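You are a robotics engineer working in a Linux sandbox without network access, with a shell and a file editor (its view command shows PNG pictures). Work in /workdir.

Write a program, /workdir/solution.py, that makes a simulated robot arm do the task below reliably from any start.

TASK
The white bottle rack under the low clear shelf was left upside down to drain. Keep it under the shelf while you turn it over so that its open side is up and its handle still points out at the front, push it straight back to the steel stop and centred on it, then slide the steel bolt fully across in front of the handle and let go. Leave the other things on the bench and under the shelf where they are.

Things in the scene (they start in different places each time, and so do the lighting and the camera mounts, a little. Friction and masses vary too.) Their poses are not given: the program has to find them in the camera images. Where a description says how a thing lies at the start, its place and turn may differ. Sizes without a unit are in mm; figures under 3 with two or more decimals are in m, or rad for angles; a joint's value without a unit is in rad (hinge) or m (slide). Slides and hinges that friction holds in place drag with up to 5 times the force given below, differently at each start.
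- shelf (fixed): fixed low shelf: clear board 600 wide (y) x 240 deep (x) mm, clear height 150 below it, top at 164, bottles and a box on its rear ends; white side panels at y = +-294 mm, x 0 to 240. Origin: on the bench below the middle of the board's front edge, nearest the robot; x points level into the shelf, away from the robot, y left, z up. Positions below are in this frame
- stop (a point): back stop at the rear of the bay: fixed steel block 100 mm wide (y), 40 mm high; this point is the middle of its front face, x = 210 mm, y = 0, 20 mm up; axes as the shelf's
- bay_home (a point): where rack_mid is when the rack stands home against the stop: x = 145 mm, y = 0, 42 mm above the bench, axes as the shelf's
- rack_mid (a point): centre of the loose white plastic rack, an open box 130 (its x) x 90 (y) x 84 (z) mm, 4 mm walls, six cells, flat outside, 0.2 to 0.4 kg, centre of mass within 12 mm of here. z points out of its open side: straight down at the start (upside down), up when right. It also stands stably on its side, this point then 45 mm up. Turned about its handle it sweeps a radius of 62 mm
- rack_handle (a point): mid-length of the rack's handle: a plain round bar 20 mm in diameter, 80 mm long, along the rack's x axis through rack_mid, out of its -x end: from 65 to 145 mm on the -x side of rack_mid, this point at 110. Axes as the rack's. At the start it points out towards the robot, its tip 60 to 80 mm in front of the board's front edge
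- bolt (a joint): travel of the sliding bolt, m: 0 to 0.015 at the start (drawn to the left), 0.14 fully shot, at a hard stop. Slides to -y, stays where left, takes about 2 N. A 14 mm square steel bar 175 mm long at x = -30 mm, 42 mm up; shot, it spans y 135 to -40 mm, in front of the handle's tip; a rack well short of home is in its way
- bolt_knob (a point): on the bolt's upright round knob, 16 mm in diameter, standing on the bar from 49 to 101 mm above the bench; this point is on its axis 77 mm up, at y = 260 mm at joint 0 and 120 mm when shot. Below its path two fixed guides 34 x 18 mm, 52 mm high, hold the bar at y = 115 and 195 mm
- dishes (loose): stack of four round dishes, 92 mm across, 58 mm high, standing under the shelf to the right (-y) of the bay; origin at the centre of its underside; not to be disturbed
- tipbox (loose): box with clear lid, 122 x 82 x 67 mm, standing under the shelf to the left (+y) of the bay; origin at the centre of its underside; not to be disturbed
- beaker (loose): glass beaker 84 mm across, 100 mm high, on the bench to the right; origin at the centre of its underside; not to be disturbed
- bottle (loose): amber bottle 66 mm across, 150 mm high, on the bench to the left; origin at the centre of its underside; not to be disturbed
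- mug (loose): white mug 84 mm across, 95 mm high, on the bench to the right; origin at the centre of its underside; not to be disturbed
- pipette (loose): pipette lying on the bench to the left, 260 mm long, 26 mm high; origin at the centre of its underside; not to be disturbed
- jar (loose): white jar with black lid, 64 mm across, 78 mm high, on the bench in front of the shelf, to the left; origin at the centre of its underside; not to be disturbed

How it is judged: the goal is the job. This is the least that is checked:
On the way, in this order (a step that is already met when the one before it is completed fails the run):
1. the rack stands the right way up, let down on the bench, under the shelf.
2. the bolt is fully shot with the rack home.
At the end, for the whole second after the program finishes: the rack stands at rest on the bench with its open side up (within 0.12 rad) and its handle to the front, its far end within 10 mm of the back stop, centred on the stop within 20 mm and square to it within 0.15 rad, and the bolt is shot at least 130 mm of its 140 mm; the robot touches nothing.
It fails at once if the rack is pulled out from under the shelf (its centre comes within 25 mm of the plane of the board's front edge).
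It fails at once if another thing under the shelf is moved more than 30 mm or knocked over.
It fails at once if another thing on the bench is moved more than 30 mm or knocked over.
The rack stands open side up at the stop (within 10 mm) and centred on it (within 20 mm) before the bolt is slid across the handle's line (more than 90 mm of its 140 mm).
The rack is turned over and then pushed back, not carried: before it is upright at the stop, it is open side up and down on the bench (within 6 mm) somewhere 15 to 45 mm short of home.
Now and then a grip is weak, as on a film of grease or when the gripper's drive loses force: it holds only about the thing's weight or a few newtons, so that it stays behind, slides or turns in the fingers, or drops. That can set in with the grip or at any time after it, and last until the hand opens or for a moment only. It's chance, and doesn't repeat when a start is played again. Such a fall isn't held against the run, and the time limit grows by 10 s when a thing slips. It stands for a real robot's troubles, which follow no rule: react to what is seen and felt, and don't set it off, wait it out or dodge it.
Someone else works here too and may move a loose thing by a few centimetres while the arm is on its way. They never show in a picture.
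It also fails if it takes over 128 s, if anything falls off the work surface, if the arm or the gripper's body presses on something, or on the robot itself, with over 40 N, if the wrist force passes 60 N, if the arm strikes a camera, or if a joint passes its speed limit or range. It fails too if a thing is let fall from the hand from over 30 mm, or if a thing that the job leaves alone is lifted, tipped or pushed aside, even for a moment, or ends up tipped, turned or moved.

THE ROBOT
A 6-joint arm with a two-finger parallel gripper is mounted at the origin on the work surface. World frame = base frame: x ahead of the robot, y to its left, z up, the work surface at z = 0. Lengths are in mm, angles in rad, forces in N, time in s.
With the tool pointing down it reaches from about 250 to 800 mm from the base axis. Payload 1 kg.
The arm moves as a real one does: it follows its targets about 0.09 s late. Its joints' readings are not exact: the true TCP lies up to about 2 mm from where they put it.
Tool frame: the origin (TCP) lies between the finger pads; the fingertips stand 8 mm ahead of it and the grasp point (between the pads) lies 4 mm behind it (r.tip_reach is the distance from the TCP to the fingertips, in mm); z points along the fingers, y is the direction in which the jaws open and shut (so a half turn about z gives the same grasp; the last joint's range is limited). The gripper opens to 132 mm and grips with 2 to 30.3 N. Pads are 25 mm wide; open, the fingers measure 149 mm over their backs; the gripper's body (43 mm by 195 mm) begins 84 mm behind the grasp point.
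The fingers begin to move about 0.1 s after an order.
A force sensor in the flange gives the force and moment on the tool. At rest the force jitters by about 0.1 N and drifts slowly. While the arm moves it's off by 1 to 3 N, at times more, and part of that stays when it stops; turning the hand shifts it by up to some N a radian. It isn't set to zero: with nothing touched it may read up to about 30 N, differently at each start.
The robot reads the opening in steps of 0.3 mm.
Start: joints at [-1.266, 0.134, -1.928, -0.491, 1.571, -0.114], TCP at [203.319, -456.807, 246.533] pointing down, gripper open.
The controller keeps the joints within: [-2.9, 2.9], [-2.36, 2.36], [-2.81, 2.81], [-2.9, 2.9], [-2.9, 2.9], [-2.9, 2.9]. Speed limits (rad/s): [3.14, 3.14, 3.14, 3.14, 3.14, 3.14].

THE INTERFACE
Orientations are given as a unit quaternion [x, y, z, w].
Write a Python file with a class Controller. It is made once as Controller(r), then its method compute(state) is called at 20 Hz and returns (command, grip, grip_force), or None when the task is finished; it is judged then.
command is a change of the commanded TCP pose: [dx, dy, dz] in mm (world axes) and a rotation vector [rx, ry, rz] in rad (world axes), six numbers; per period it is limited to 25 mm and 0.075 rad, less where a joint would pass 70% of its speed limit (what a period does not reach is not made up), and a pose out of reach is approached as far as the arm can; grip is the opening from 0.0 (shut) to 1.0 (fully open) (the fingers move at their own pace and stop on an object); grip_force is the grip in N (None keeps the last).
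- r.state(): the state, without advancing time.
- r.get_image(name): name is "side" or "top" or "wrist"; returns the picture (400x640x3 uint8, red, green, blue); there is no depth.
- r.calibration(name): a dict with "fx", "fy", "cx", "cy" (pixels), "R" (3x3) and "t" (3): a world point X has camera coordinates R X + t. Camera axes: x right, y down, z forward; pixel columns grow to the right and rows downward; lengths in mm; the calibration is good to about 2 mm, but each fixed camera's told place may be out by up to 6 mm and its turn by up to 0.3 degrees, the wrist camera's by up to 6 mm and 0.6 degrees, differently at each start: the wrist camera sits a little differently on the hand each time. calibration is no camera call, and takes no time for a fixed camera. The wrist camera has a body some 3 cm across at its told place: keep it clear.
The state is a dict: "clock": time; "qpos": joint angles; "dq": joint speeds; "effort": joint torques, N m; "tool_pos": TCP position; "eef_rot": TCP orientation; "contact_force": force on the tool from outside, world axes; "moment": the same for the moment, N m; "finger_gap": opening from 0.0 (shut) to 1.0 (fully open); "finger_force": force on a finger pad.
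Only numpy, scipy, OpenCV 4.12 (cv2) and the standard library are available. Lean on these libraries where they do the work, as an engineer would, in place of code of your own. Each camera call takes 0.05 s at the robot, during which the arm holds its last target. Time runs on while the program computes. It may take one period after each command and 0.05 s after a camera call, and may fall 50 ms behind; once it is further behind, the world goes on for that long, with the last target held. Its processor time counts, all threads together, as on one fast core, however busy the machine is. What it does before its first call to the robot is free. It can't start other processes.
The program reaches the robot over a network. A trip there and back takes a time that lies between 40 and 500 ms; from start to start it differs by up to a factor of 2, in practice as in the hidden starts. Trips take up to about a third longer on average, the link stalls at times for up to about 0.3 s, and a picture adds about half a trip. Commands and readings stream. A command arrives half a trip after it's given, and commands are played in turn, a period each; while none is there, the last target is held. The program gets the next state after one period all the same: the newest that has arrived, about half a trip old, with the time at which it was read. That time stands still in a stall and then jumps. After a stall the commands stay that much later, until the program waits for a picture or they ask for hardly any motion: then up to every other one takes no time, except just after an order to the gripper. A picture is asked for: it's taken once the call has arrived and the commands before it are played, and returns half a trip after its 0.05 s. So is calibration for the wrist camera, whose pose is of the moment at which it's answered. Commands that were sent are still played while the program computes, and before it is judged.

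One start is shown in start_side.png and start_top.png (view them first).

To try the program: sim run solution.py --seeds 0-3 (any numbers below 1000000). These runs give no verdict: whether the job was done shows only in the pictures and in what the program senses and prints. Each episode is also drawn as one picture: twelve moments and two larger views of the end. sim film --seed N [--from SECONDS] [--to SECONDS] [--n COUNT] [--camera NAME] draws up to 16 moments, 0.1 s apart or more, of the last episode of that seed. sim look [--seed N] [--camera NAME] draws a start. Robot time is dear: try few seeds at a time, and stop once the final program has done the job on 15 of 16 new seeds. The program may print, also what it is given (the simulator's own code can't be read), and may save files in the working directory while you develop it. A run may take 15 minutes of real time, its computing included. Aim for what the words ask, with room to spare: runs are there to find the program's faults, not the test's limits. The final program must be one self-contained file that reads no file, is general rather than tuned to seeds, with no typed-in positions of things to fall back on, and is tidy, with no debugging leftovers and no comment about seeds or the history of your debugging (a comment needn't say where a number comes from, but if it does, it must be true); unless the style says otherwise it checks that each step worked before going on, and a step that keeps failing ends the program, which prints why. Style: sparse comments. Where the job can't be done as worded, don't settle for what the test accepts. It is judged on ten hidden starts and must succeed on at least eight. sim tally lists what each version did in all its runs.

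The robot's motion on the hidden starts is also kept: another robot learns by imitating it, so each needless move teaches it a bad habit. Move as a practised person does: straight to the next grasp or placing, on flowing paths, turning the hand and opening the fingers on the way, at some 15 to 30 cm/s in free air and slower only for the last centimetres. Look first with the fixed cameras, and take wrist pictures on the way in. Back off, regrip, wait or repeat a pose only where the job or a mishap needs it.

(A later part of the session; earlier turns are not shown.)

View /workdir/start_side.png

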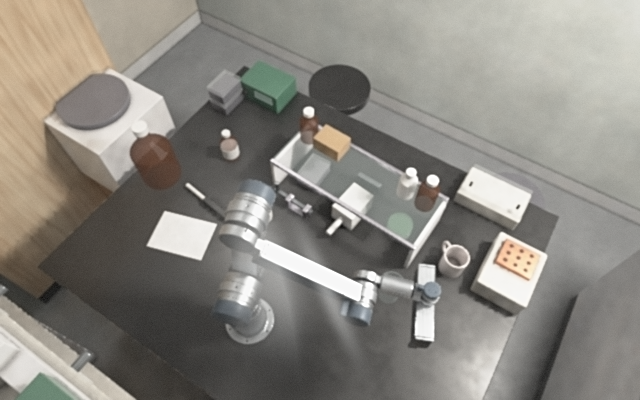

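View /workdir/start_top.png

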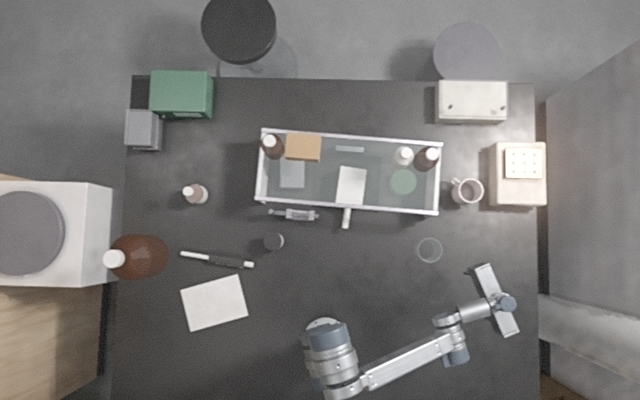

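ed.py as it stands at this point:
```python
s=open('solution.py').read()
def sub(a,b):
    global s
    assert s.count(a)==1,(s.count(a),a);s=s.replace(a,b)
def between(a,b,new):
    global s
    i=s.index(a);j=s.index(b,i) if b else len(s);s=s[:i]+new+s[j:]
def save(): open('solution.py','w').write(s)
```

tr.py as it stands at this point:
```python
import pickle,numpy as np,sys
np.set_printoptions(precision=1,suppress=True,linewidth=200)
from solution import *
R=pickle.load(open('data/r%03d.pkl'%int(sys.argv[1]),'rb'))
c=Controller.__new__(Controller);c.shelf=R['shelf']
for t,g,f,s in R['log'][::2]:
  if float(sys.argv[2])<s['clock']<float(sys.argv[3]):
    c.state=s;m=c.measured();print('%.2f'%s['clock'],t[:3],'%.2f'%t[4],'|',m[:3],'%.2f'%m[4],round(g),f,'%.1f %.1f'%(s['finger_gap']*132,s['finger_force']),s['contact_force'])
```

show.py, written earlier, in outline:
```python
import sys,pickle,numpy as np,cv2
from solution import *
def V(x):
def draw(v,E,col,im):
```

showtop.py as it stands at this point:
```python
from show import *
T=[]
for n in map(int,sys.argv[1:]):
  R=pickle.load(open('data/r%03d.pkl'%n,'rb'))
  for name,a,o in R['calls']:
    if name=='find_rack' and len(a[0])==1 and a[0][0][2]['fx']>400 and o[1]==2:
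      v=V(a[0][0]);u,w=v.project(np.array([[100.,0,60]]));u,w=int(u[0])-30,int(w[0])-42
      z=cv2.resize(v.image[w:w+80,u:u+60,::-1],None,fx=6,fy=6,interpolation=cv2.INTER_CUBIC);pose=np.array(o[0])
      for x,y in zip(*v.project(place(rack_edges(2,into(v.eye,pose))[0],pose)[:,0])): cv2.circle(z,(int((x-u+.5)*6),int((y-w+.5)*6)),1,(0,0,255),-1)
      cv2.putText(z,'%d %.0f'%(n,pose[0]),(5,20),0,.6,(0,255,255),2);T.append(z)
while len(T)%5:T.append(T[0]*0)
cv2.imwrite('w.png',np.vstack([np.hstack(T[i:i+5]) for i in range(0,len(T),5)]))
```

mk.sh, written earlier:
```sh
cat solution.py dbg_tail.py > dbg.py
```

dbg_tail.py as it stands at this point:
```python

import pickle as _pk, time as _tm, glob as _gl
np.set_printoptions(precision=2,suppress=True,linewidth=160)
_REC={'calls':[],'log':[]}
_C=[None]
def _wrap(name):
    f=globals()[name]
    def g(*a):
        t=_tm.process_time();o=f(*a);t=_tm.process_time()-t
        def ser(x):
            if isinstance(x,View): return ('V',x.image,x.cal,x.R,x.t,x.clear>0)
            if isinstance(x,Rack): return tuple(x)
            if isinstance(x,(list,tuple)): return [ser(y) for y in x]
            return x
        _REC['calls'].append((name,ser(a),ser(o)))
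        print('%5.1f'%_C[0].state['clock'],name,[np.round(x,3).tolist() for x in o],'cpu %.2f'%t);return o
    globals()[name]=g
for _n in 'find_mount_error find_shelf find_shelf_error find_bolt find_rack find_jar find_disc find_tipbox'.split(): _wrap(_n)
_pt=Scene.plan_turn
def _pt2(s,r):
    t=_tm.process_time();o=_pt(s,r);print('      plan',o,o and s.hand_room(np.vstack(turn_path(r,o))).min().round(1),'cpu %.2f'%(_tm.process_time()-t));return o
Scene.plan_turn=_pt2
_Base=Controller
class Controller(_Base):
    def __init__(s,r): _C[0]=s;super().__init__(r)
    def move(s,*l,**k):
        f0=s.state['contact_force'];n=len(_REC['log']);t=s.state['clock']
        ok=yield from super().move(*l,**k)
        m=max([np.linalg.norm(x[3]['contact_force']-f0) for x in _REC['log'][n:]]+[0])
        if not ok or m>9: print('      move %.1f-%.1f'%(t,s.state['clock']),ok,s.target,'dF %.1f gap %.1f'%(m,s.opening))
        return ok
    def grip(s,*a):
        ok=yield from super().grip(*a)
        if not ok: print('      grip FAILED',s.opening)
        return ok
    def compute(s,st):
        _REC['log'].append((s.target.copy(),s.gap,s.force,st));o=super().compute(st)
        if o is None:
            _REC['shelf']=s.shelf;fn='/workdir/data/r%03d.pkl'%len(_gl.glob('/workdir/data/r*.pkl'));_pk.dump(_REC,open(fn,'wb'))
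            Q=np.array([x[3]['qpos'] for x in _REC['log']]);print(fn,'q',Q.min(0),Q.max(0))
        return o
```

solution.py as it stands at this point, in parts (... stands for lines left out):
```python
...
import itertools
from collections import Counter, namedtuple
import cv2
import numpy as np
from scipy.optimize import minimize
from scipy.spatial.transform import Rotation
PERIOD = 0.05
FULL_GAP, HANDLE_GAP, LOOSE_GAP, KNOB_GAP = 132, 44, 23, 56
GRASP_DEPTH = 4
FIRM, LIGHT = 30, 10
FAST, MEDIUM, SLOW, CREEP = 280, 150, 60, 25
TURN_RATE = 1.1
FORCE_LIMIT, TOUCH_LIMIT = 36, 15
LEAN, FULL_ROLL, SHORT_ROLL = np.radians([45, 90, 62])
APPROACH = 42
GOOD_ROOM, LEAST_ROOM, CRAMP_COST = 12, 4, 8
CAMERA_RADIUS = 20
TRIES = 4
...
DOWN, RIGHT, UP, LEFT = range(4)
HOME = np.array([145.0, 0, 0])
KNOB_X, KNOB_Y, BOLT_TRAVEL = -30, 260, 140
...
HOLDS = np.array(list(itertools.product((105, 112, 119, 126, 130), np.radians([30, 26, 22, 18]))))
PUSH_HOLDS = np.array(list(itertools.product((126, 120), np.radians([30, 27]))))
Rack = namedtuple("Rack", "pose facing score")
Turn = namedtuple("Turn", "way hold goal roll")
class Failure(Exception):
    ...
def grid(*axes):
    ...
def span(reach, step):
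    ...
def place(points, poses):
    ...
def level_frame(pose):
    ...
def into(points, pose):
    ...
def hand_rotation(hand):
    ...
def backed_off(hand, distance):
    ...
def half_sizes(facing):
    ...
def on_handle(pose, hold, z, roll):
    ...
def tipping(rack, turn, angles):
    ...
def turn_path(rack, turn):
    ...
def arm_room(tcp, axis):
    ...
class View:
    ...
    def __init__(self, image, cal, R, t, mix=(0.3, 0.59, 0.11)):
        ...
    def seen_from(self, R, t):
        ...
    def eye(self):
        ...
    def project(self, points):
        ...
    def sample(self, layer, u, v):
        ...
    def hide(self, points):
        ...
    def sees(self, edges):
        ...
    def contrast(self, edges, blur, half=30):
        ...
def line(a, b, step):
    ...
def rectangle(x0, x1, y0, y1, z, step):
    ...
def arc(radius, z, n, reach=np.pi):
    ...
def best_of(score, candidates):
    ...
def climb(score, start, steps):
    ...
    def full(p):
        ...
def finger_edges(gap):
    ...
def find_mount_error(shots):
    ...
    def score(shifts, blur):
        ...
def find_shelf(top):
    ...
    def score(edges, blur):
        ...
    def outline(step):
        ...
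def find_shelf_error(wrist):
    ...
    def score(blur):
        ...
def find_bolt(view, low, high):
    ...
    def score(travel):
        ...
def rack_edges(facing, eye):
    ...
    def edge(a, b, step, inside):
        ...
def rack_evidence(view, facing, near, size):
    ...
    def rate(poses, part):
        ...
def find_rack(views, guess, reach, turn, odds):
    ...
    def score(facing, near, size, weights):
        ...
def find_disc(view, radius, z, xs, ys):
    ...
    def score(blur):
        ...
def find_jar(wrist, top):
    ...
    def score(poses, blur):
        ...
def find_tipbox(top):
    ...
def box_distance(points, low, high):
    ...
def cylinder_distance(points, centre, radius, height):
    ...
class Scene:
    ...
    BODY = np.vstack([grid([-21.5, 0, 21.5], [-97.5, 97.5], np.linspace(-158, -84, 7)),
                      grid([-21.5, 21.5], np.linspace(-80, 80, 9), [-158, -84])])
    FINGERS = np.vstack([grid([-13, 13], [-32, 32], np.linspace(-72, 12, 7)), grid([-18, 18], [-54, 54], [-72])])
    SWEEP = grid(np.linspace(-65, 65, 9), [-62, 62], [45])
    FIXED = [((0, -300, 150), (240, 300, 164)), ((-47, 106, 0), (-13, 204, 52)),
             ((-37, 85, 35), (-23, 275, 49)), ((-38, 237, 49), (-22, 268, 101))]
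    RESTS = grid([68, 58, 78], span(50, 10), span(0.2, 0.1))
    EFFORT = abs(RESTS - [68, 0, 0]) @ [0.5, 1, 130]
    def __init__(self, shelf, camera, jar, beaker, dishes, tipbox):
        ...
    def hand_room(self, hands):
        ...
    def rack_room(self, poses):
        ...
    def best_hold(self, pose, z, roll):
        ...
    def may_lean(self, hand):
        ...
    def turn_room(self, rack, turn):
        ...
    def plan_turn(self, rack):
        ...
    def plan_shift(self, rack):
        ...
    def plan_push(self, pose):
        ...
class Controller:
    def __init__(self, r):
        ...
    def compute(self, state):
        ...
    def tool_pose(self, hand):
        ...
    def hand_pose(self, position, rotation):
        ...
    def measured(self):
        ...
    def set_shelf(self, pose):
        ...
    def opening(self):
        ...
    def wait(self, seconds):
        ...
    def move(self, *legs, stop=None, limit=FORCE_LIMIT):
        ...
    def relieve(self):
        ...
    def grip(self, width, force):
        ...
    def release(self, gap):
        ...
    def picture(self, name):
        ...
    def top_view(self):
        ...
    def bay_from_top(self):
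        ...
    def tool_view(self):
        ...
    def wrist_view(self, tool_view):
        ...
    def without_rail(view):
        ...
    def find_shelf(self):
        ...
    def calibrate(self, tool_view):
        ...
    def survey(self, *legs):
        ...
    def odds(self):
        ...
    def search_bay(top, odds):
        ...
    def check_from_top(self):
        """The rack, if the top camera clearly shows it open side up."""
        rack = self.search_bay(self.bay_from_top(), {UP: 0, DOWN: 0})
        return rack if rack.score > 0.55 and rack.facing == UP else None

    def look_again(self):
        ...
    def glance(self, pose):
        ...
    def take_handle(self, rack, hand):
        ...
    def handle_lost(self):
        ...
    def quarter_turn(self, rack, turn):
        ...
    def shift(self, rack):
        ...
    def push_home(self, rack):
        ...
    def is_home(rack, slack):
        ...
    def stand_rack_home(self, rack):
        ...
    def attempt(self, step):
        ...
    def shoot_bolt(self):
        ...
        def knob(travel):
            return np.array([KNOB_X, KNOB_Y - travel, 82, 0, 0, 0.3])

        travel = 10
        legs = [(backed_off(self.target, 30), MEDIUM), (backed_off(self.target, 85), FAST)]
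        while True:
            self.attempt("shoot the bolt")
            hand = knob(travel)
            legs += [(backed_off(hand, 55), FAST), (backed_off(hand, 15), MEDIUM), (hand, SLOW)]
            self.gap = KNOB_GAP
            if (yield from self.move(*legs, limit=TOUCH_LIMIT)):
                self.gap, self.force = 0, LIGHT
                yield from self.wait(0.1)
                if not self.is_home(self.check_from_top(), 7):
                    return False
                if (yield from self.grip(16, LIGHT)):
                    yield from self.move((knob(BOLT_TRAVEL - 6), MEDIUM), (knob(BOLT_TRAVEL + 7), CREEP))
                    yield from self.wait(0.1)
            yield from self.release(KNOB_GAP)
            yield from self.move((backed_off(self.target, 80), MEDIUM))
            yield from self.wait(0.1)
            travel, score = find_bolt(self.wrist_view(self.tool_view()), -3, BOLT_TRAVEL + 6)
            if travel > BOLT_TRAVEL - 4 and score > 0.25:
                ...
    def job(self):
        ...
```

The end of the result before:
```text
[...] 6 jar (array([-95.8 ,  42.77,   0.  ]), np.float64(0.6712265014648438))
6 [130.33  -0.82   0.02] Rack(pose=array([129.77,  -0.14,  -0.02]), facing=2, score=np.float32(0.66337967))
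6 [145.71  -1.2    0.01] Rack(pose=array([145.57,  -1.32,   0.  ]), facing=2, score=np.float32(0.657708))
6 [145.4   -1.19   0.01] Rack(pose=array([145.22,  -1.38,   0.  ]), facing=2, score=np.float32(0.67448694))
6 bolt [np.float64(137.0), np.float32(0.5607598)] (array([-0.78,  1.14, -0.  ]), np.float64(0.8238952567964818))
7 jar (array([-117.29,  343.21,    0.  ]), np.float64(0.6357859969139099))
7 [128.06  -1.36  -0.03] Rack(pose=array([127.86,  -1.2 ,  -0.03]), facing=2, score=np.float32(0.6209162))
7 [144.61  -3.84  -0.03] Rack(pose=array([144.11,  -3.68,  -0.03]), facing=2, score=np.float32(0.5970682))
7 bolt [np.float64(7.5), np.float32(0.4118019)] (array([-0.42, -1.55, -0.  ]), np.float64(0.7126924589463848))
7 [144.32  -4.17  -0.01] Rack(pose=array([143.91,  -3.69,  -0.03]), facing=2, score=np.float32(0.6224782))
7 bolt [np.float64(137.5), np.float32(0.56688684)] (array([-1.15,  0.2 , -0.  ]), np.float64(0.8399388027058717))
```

```bash
cd /workdir; python3 - <<'E'
from ed import *
sub("travel > BOLT_TRAVEL - 4","travel > BOLT_TRAVEL - 5.5")
sub("rack.score > 0.55","rack.score > 0.45")
save()
E
sed -i "s/\[np.round(x,3).tolist() for x in o\]/[np.round(np.float64(x),2).tolist() for x in o]/; s/print('      plan',o,o and/print('      plan',o and (o.way,o.hold,o.goal,round(float(o.roll),2)),o and/" dbg_tail.py
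sh mk.sh; sim run dbg.py --seeds 200-207 | grep -v -E "find_(disc|tipbox|mount)|printed|drawn"
```

```text
seed 200: ran (28.67 s, 1.06 s of it while the program computed)
  peaks (forces smoothed over 0.04 s; joint_speed as a share of its limit): {'wrist_N': 27.28, 'joint_speed': 0.68}
      0.3 find_shelf [[429.82, 129.75, -0.1], 0.71] cpu 0.11
      4.7 find_shelf_error [[4.5, 6.91, 0.01], 1.0] cpu 0.04
      4.7 find_jar [[-124.05, 144.61, 0.0], 0.64] cpu 0.08
      4.7 find_rack [[80.87, 2.94, -0.03], 0.0, 0.75] cpu 0.19
      4.7 find_rack [[75.55, 4.34, -0.03], 0.0, 0.73] cpu 0.05
          plan (1, array([130.  ,   0.38]), array([68.,  0.,  0.]), 1.08) 15.1 cpu 0.01
     11.8 find_rack [[66.17, 0.91, 0.01], 1.0, 0.65] cpu 0.10
          plan (1, array([112.  ,   0.45]), array([68.,  0.,  0.]), 1.08) 15.6 cpu 0.01
          move 14.5-15.3 True [-44.    -0.    42.     0.     0.     0.45] dF 16.9 gap 23.2
     16.6 find_rack [[64.88, -13.3, -0.13], 2.0, 0.77] cpu 0.09
     20.2 find_rack [[146.44, -1.71, -0.0], 2.0, 0.63] cpu 0.19
     23.3 find_rack [[145.29, -1.29, -0.01], 2.0, 0.71] cpu 0.21
          move 23.5-25.2 True [-30.  113.   82.    0.    0.    0.3] dF 16.6 gap 15.7
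          move 25.6-26.5 True [-53.64 113.   158.43   0.     0.     0.3 ] dF 18.7 gap 56.1
     27.2 find_bolt [137.5, 0.55] cpu 0.01
    Done: the rack stands open side up at the stop and the bolt is shot.
    /workdir/data/r010.pkl q [-1.27 -0.37 -2.77 -2.76  1.12 -0.24] [ 0.72  1.25 -1.93 -0.49  2.3   0.79]
seed 201: ran (29.36 s, 1.0 s of it while the program computed)
  peaks (forces smoothed over 0.04 s; joint_speed as a share of its limit): {'wrist_N': 37.79, 'joint_speed': 0.39}
      0.4 find_shelf [[519.58, 24.8, 0.03], 0.76] cpu 0.10
      4.6 find_shelf_error [[0.32, -4.92, -0.0], 0.93] cpu 0.04
      4.6 find_jar [[-193.35, 256.2, 0.0], 0.65] cpu 0.07
      4.6 find_rack [[75.12, 1.18, 0.02], 0.0, 0.75] cpu 0.18
      4.6 find_rack [[76.68, 3.03, 0.01], 0.0, 0.75] cpu 0.05
          plan (1, array([112.  ,   0.52]), array([68.,  0.,  0.]), 1.57) 15.4 cpu 0.01
     12.2 find_rack [[67.57, -2.79, -0.01], 1.0, 0.69] cpu 0.10
          plan (1, array([105.  ,   0.52]), array([68.,  0.,  0.]), 1.57) 13.4 cpu 0.00
     17.4 find_rack [[66.59, -4.89, -0.02], 2.0, 0.75] cpu 0.08
          move 18.3-20.0 True [23.    0.   44.    0.    0.    0.52] dF 14.7 gap 19.4
     20.8 find_rack [[144.27, -8.02, -0.01], 2.0, 0.62] cpu 0.19
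     24.0 find_rack [[143.66, -8.0, -0.01], 2.0, 0.64] cpu 0.21
          move 24.2-25.9 True [-30.  113.   82.    0.    0.    0.3] dF 13.2 gap 15.7
          move 26.3-27.2 True [-53.64 113.   158.43   0.     0.     0.3 ] dF 21.7 gap 56.1
     27.9 find_bolt [136.0, 0.65] cpu 0.00
    Done: the rack stands open side up at the stop and the bolt is shot.
    /workdir/data/r008.pkl q [-1.27 -0.08 -2.48 -2.32  0.8  -0.29] [ 0.46  1.11 -1.93 -0.49  2.45  0.41]
seed 202: ran (27.9 s, 1.13 s of it while the program computed)
  peaks (forces smoothed over 0.04 s; joint_speed as a share of its limit): {'wrist_N': 28.93, 'joint_speed': 0.4}
      0.4 find_shelf [[467.78, -4.3, 0.06], 0.77] cpu 0.10
      4.0 find_shelf_error [[-2.94, 1.83, 0.0], 0.91] cpu 0.04
      4.0 find_jar [[-129.08, 206.34, 0.0], 0.74] cpu 0.07
      4.0 find_rack [[66.95, -3.64, 0.05], 0.0, 0.68] cpu 0.24
      4.0 find_rack [[71.07, -2.37, 0.08], 0.0, 0.72] cpu 0.05
          plan (1, array([112.  ,   0.52]), array([ 68., -20.,   0.]), 1.57) 13.5 cpu 0.01
     11.2 find_rack [[68.63, -20.67, -0.01], 1.0, 0.5] cpu 0.09
          plan (1, array([105.  ,   0.52]), array([ 68., -20.,   0.]), 1.57) 13.4 cpu 0.01
     16.3 find_rack [[65.92, -21.74, -0.0], 2.0, 0.71] cpu 0.08
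          move 17.1-19.0 True [23.    0.   44.    0.    0.    0.52] dF 14.6 gap 19.4
     19.7 find_rack [[144.91, -2.17, -0.01], 2.0, 0.59] cpu 0.20
     22.7 find_rack [[144.69, -2.16, -0.01], 2.0, 0.61] cpu 0.21
          move 22.9-24.6 True [-30.  113.   82.    0.    0.    0.3] dF 14.3 gap 15.7
          move 25.1-26.0 True [-53.64 113.   158.43   0.     0.     0.3 ] dF 21.6 gap 56.1
     26.5 find_bolt [137.0, 0.53] cpu 0.00
    Done: the rack stands open side up at the stop and the bolt is shot.
    /workdir/data/r009.pkl q [-1.27 -0.11 -2.58 -2.68  0.88 -0.63] [ 0.47  1.22 -1.93 -0.49  2.48  0.39]
seed 203: ran (28.43 s, 1.1 s of it while the program computed)
  peaks (forces smoothed over 0.04 s; joint_speed as a share of its limit): {'wrist_N': 34.64, 'joint_speed': 0.65}
      0.3 find_shelf [[476.33, 74.05, -0.07], 0.68] cpu 0.12
      4.2 find_shelf_error [[4.03, -7.42, -0.01], 0.91] cpu 0.04
      4.2 find_jar [[-118.6, 223.56, 0.0], 0.64] cpu 0.08
      4.2 find_rack [[69.09, 22.2, -0.02], 0.0, 0.68] cpu 0.18
      4.2 find_rack [[71.1, 22.21, -0.01], 0.0, 0.72] cpu 0.05
          plan (1, array([105.  ,   0.52]), array([ 68., -10.,   0.]), 1.57) 13.4 cpu 0.01
     11.6 find_rack [[66.96, -11.02, -0.0], 1.0, 0.64] cpu 0.09
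          plan (1, array([105.  ,   0.52]), array([ 68., -10.,   0.]), 1.57) 13.4 cpu 0.01
     17.0 find_rack [[64.95, -14.25, -0.01], 2.0, 0.7] cpu 0.08
          move 17.8-19.6 True [23.    0.   44.    0.    0.    0.52] dF 15.6 gap 19.4
     20.3 find_rack [[146.41, 0.15, -0.02], 2.0, 0.59] cpu 0.21
     23.3 find_rack [[145.97, 0.25, -0.01], 2.0, 0.69] cpu 0.20
          move 23.5-25.2 True [-30.  113.   82.    0.    0.    0.3] dF 14.4 gap 15.7
          move 25.6-26.6 True [-53.64 113.   158.43   0.     0.     0.3 ] dF 17.2 gap 56.1
     27.0 find_bolt [139.0, 0.62] cpu 0.00
    Done: the rack stands open side up at the stop and the bolt is shot.
    /workdir/data/r011.pkl q [-1.27 -0.2  -2.64 -2.58  0.7  -0.24] [ 0.56  1.2  -1.93 -0.49  2.37  0.62]
seed 204: ran (29.99 s, 1.09 s of it while the program computed)
  peaks (forces smoothed over 0.04 s; joint_speed as a share of its limit): {'wrist_N': 31.47, 'joint_speed': 0.62}
      0.3 find_shelf [[521.56, 56.73, -0.08], 0.77] cpu 0.10
      5.1 find_shelf_error [[-6.93, 6.66, 0.01], 0.93] cpu 0.03
      5.1 find_jar [[-138.66, 114.18, 0.0], 0.67] cpu 0.07
      5.1 find_rack [[67.3, -17.23, -0.05], 0.0, 0.77] cpu 0.18
      5.1 find_rack [[66.61, -16.53, -0.05], 0.0, 0.7] cpu 0.04
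          plan (1, array([105.  ,   0.52]), array([68.,  0.,  0.]), 1.08) 18.1 cpu 0.01
     12.4 find_rack [[65.41, -1.77, -0.02], 1.0, 0.61] cpu 0.09
          plan (1, array([105.  ,   0.52]), array([68.,  0.,  0.]), 1.08) 17.0 cpu 0.01
          move 15.1-16.0 True [-37.    -0.    42.     0.     0.     0.52] dF 16.9 gap 23.2
     17.6 find_rack [[59.75, -3.5, -0.03], 2.0, 0.69] cpu 0.07
          move 18.8-20.6 True [23.    0.   44.    0.    0.    0.52] dF 12.1 gap 19.4
     21.4 find_rack [[144.22, 0.26, -0.01], 2.0, 0.55] cpu 0.20
     24.5 find_rack [[144.11, 0.15, -0.0], 2.0, 0.57] cpu 0.21
          move 24.8-26.5 True [-30.  113.   82.    0.    0.    0.3] dF 16.9 gap 15.7
          move 26.9-27.9 True [-53.64 113.   158.43   0.     0.     0.3 ] dF 17.6 gap 56.1
     28.5 find_bolt [138.0, 0.61] cpu 0.00
    Done: the rack stands open side up at the stop and the bolt is shot.
    /workdir/data/r012.pkl q [-1.27 -0.12 -2.53 -2.45  1.22 -0.2 ] [ 0.53  1.15 -1.93 -0.49  2.36  0.58]
seed 205: ran (27.11 s, 1.02 s of it while the program computed)
  peaks (forces smoothed over 0.04 s; joint_speed as a share of its limit): {'wrist_N': 20.81, 'joint_speed': 0.43}
      0.3 find_shelf [[464.75, -83.64, -0.09], 0.77] cpu 0.10
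      3.8 find_shelf_error [[-3.03, -4.79, -0.0], 0.93] cpu 0.03
      3.8 find_jar [[-92.05, 337.33, 0.0], 0.6] cpu 0.07
      3.8 find_rack [[69.63, -21.99, -0.08], 0.0, 0.77] cpu 0.17
      3.8 find_rack [[72.57, -20.56, -0.1], 0.0, 0.74] cpu 0.04
          plan (1, array([105.  ,   0.52]), array([68.,  0.,  0.]), 1.57) 13.4 cpu 0.01
     10.9 find_rack [[68.83, -1.37, -0.01], 1.0, 0.62] cpu 0.10
          plan (1, array([105.  ,   0.52]), array([68.,  0.,  0.]), 1.57) 13.4 cpu 0.01
     15.9 find_rack [[65.87, -1.88, -0.01], 2.0, 0.7] cpu 0.09
     18.9 find_rack [[144.29, -2.87, -0.0], 2.0, 0.57] cpu 0.20
     21.9 find_rack [[143.27, -2.95, 0.01], 2.0, 0.59] cpu 0.21
          move 22.2-23.9 True [-30.  113.   82.    0.    0.    0.3] dF 17.2 gap 15.7
          move 24.2-25.2 True [-53.64 113.   158.43   0.     0.     0.3 ] dF 21.7 gap 56.1
     25.7 find_bolt [136.5, 0.52] cpu 0.00
    Done: the rack stands open side up at the stop and the bolt is shot.
    /workdir/data/r013.pkl q [-1.27 -0.05 -2.57 -2.62  0.87 -0.48] [ 0.28  1.21 -1.93 -0.49  2.48  0.36]
seed 206: ran (29.08 s, 1.12 s of it while the program computed)
  peaks (forces smoothed over 0.04 s; joint_speed as a share of its limit): {'wrist_N': 27.56, 'joint_speed': 0.46}
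      0.4 find_shelf [[463.97, -67.26, -0.05], 0.77] cpu 0.08
      4.2 find_shelf_error [[1.63, -1.56, 0.0], 0.93] cpu 0.04
      4.2 find_jar [[-163.75, 287.88, 0.0], 0.67] cpu 0.07
      4.2 find_rack [[82.93, -24.87, 0.08], 0.0, 0.74] cpu 0.18
      4.2 find_rack [[80.82, -21.76, 0.09], 0.0, 0.69] cpu 0.05
          plan (1, array([126.  ,   0.52]), array([68.,  0.,  0.]), 1.57) 17.0 cpu 0.01
     12.0 find_rack [[69.39, 2.64, 0.02], 1.0, 0.65] cpu 0.10
          plan (1, array([105.  ,   0.52]), array([68.,  0.,  0.]), 1.57) 13.4 cpu 0.01
     17.2 find_rack [[65.24, 1.52, 0.01], 2.0, 0.71] cpu 0.08
          move 18.1-19.8 True [23.    0.   44.    0.    0.    0.52] dF 23.0 gap 19.4
     20.6 find_rack [[145.98, -3.12, 0.01], 2.0, 0.58] cpu 0.21
     23.7 find_rack [[145.33, -3.28, 0.01], 2.0, 0.69] cpu 0.21
          move 23.9-25.6 True [-30.  113.   82.    0.    0.    0.3] dF 16.3 gap 15.7
          move 26.0-26.9 True [-53.64 113.   158.43   0.     0.     0.3 ] dF 23.4 gap 56.1
     27.6 find_bolt [137.0, 0.56] cpu 0.00
    Done: the rack stands open side up at the stop and the bolt is shot.
    /workdir/data/r015.pkl q [-1.27 -0.07 -2.57 -2.7   0.87 -0.74] [ 0.32  1.24 -1.93 -0.49  2.48  0.35]
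seed 207: ran (28.18 s, 1.19 s of it while the program computed)
  peaks (forces smoothed over 0.04 s; joint_speed as a share of its limit): {'wrist_N': 30.72, 'joint_speed': 0.39}
      0.3 find_shelf [[470.35, -113.92, 0.03], 0.78] cpu 0.10
      3.9 find_shelf_error [[4.62, 1.45, -0.01], 0.96] cpu 0.03
      3.9 find_jar [[-127.84, 327.42, 0.0], 0.66] cpu 0.07
      3.9 find_rack [[66.26, -1.5, -0.04], 0.0, 0.59] cpu 0.25
      3.9 find_rack [[79.38, -1.04, -0.05], 0.0, 0.73] cpu 0.05
          plan (1, array([130.  ,   0.52]), array([68. ,  0. , -0.1]), 1.57) 12.0 cpu 0.02
     11.3 find_rack [[68.36, -0.54, -0.1], 1.0, 0.64] cpu 0.10
          plan (1, array([112.  ,   0.52]), array([58. ,  0. , -0.1]), 1.57) 12.7 cpu 0.02
     16.4 find_rack [[55.33, -3.64, -0.11], 2.0, 0.67] cpu 0.08
          move 17.3-19.1 True [23.    0.   44.    0.    0.    0.52] dF 14.4 gap 19.4
     19.8 find_rack [[142.2, -5.17, 0.0], 2.0, 0.55] cpu 0.21
     22.8 find_rack [[142.28, -4.63, -0.02], 2.0, 0.57] cpu 0.21
          move 23.1-24.9 True [-30.  113.   82.    0.    0.    0.3] dF 14.1 gap 15.7
          move 25.2-26.1 True [-53.64 113.   158.43   0.     0.     0.3 ] dF 23.7 gap 56.1
     26.8 find_bolt [137.5, 0.55] cpu 0.00
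    Done: the rack stands open side up at the stop and the bolt is shot.
    /workdir/data/r014.pkl q [-1.27  0.   -2.55 -2.72  0.91 -0.7 ] [ 0.2   1.24 -1.93 -0.49  2.48  0.17]
8 run
```

```bash
cd /workdir; python3 tr.py 8 17.8 21; python3 tr.py 10 13 16.4; python3 - <<'E'
from show import *
T=[tiles(n)[-1] for n in range(8,16)]+[tiles(14)[0]]
cv2.imwrite('v.png',np.vstack([np.hstack(T[i:i+3]) for i in (0,3,6)]))
E
python3 showtop.py 8 14 10 9 13
```

View /workdir/v.png

View /workdir/w.png

```text
17.86 [-59.4  -2.8  42. ] 0.00 | [-57.9  -0.6  42.9] 0.00 0 30 43.9 0.0 [ 3.2 12.5  3. ]
17.96 [-59.4  -2.8  42. ] 0.00 | [-58.5  -1.9  43.3] 0.00 0 30 43.9 0.0 [ 2.9 12.1  3.6]
17.99 [-59.4  -2.8  42. ] 0.00 | [-58.7  -2.4  43.4] 0.00 0 30 43.9 0.0 [ 2.9 12.4  3.2]
18.09 [-59.4  -2.8  42. ] 0.00 | [-59.   -3.2  43.5] 0.00 0 30 43.6 0.0 [ 2.7 12.9  3.1]
18.26 [-59.4  -2.8  42. ] 0.00 | [-59.   -3.3  43.6] 0.00 0 30 19.4 29.9 [ 2.3 12.6  3.1]
18.27 [-59.4  -2.8  42. ] 0.00 | [-59.   -3.3  43.6] 0.00 0 30 19.4 29.9 [ 2.4 13.   3.4]
18.38 [-59.1  -2.7  42.1] 0.00 | [-59.   -3.3  43.6] 0.00 0 30 19.4 29.9 [ 2.9 13.   2.9]
18.57 [-57.3  -2.2  42.4] 0.00 | [-59.   -3.3  43.6] 0.00 0 30 19.4 29.9 [ 2.6 13.8  3.1]
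18.67 [-53.1  -1.3  43.1] 0.00 | [-59.   -3.4  43.6] -0.00 0 30 19.4 29.9 [ 2.7 13.3  3. ]
18.76 [-46.3  -0.4  43.7] 0.00 | [-59.   -3.4  43.6] -0.00 0 30 19.4 29.9 [ 2.5 13.4  2.8]
18.85 [-38.1  -0.1  44. ] 0.00 | [-59.   -3.4  43.6] -0.00 0 30 19.4 29.9 [ 2.6 13.8  2.7]
18.97 [-29.2   0.   44. ] 0.00 | [-59.1  -3.4  43.5] -0.00 0 30 19.4 29.9 [-0.1 13.6  8.4]
19.07 [-20.2   0.   44. ] 0.00 | [-57.7  -3.6  42.7] -0.00 0 30 19.4 30.0 [-6.2 14.1 15.3]
19.18 [-11.2   0.   44. ] 0.00 | [-50.9  -3.9  43.1] -0.00 0 30 19.4 30.0 [-6.2 12.5 13.3]
19.27 [-2.3  0.  44. ] 0.00 | [-44.4  -3.7  43.3] -0.00 0 30 19.4 30.0 [-4.8 11.3 12.5]
19.36 [ 6.1  0.  44. ] 0.00 | [-36.4  -3.5  43.3] -0.00 0 30 19.4 30.0 [-5.  12.4 11.6]
19.39 [12.6  0.  44. ] 0.00 | [-33.4  -3.4  43.3] -0.00 0 30 19.4 30.0 [-4.7 12.2 11.6]
19.58 [16.8  0.  44. ] 0.00 | [-19.9  -3.3  43.2] -0.00 0 30 19.4 30.0 [-5.1 12.8 13.4]
19.67 [19.4  0.  44. ] 0.00 | [-13.4  -3.3  43.1] -0.00 0 30 19.4 30.0 [-6.1 12.3 13.7]
19.77 [21.5  0.  44. ] 0.00 | [-4.1 -3.4 43.2] -0.00 0 30 19.4 30.0 [-4.4 12.3 12.3]
19.87 [22.6  0.  44. ] 0.00 | [ 4.3 -3.4 43.2] -0.00 0 30 19.4 30.0 [-4.1 13.  11.2]
19.98 [23.  0. 44.] 0.00 | [11.5 -3.5 43.3] -0.00 0 30 19.4 30.0 [-3.9 12.4 10.5]
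20.04 [23.  0. 44.] 0.00 | [13.9 -3.5 43.3] -0.00 44 30 19.4 30.0 [-3.3 12.1 10.2]
20.14 [23.  0. 44.] 0.00 | [16.8 -3.5 43.3] -0.00 44 30 19.4 30.0 [-3.1 12.2  9.9]
20.27 [23.  0. 44.] 0.00 | [18.5 -3.5 43.3] -0.00 44 30 19.4 30.0 [-20.3  11.8  21.1]
13.04 [-45.8  -0.3  51. ] 0.77 | [-45.7  -0.4  47.2] 0.78 0 30 19.4 29.8 [11.7 34.6 29.4]
13.14 [-45.7  -1.3  55.5] 0.71 | [-45.7  -0.5  47.2] 0.78 0 30 19.4 29.8 [11.5 35.5 29.7]
13.24 [-45.5  -3.   59.3] 0.62 | [-45.8  -0.6  47.1] 0.78 0 30 19.4 29.8 [12.2 35.2 29.6]
13.35 [-45.4  -5.1  62.3] 0.51 | [-46.5  -0.7  47.2] 0.78 0 30 19.4 29.8 [12.6 35.2 29.4]
13.43 [-45.2  -7.1  64.7] 0.40 | [-46.2  -2.3  49.2] 0.77 0 30 19.4 29.9 [11.6 34.6 29.5]
13.53 [-45.   -9.1  66.3] 0.29 | [-45.5  -5.   52.7] 0.72 0 30 19.4 29.9 [11.5 34.4 27.6]
13.65 [-44.8 -11.2  67.3] 0.18 | [-45.3  -7.3  57.4] 0.63 0 30 19.4 29.9 [12.6 34.8 27.5]
13.71 [-44.6 -13.2  67.5] 0.07 | [-45.3  -8.2  59.7] 0.57 0 30 19.4 29.9 [12.1 34.2 27.4]
13.84 [-44.4 -15.2  66.9] -0.04 | [-45.3 -10.3  64. ] 0.42 0 30 19.4 29.9 [11.3 33.7 26.9]
13.95 [-44.3 -17.2  65.7] -0.15 | [-45.3 -12.3  66.1] 0.30 0 30 19.4 29.9 [10.9 32.9 26.9]
14.05 [-44.1 -18.8  63.8] -0.23 | [-46.2 -14.5  67. ] 0.19 0 30 19.4 29.8 [11.5 33.2 26.5]
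14.15 [-44.  -19.7  61.6] -0.28 | [-47.9 -17.1  66.7] 0.08 0 30 19.4 29.8 [11.1 33.5 27.9]
14.23 [-44.  -20.   59.6] -0.30 | [-47.7 -18.9  66.4] -0.01 0 30 19.4 29.8 [10.6 31.7 27.8]
14.32 [-44.  -20.   58.5] -0.30 | [-47.5 -20.7  65.5] -0.11 0 30 19.4 29.8 [10.9 31.8 28.7]
14.43 [-44.  -20.   58.2] -0.30 | [-47.3 -22.   64.1] -0.21 0 30 19.4 29.8 [10.9 32.  27.6]
14.53 [-44.  -19.9  58.2] -0.30 | [-47.  -22.5  62.4] -0.27 23 30 19.4 29.8 [10.7 32.1 27.3]
14.65 [-44.  -19.1  57.7] -0.29 | [-45.7 -22.6  62.4] -0.30 23 30 19.4 29.8 [11.  31.3 28.2]
14.71 [-44.  -16.5  56.2] -0.25 | [-45.2 -22.6  61.5] -0.30 23 30 19.4 29.8 [11.5 31.3 28.3]
14.81 [-44.  -12.3  53.5] -0.19 | [-44.9 -22.6  59.8] -0.30 23 30 19.4 29.8 [10.8 31.4 28.1]
14.88 [-44.   -7.7  49.8] -0.12 | [-44.7 -22.3  59.5] -0.31 23 30 19.4 29.8 [10.9 30.8 27.9]
15.03 [-44.   -3.7  46.1] -0.06 | [-43.6 -20.7  60.6] -0.30 23 30 22.6 0.2 [10.9 31.6 30.2]
15.07 [-44.   -1.2  43.3] -0.02 | [-43.7 -18.8  60.4] -0.29 23 30 22.9 0.0 [11.2 31.6 30.6]
15.24 [-44.   -0.2  42.2] -0.00 | [-42.2 -11.8  58.6] -0.21 23 30 22.9 4.4 [ 5.4 27.5 39.7]
15.34 [-44.  -0.  42.] 0.00 | [-41.8  -8.2  55.5] -0.15 23 30 23.2 3.1 [ 7.4 28.9 37.6]
15.38 [-44.  -0.  42.] 0.00 | [-42.1  -8.   54. ] -0.14 44 30 23.2 2.5 [ 7.7 29.  35.9]
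15.47 [-44.  -0.  42.] 0.00 | [-41.9  -4.7  52.7] -0.11 44 30 23.2 2.6 [ 8.  30.2 35.4]
15.64 [-44.8  -0.   42. ] 0.00 | [-42.4  -0.4  46.7] -0.03 44 30 22.9 0.4 [11.1 30.8 30.8]
15.74 [-50.  -0.  42.] 0.00 | [-42.8   0.1  44.7] -0.01 44 30 23.2 2.9 [ 8.1 30.  33.8]
15.82 [-55.8  -0.   42. ] 0.00 | [-42.9   0.1  44.7] -0.01 44 30 23.2 2.7 [10.  30.1 32.9]
15.94 [-58.   0.  42.] 0.00 | [-43.2   0.5  44.5] -0.01 44 30 32.9 0.0 [11.5 32.1 30.7]
16.02 [-58.   0.  42.] 0.00 | [-43.4   0.2  44.4] -0.01 44 30 42.0 0.0 [11.7 32.2 30.5]
```

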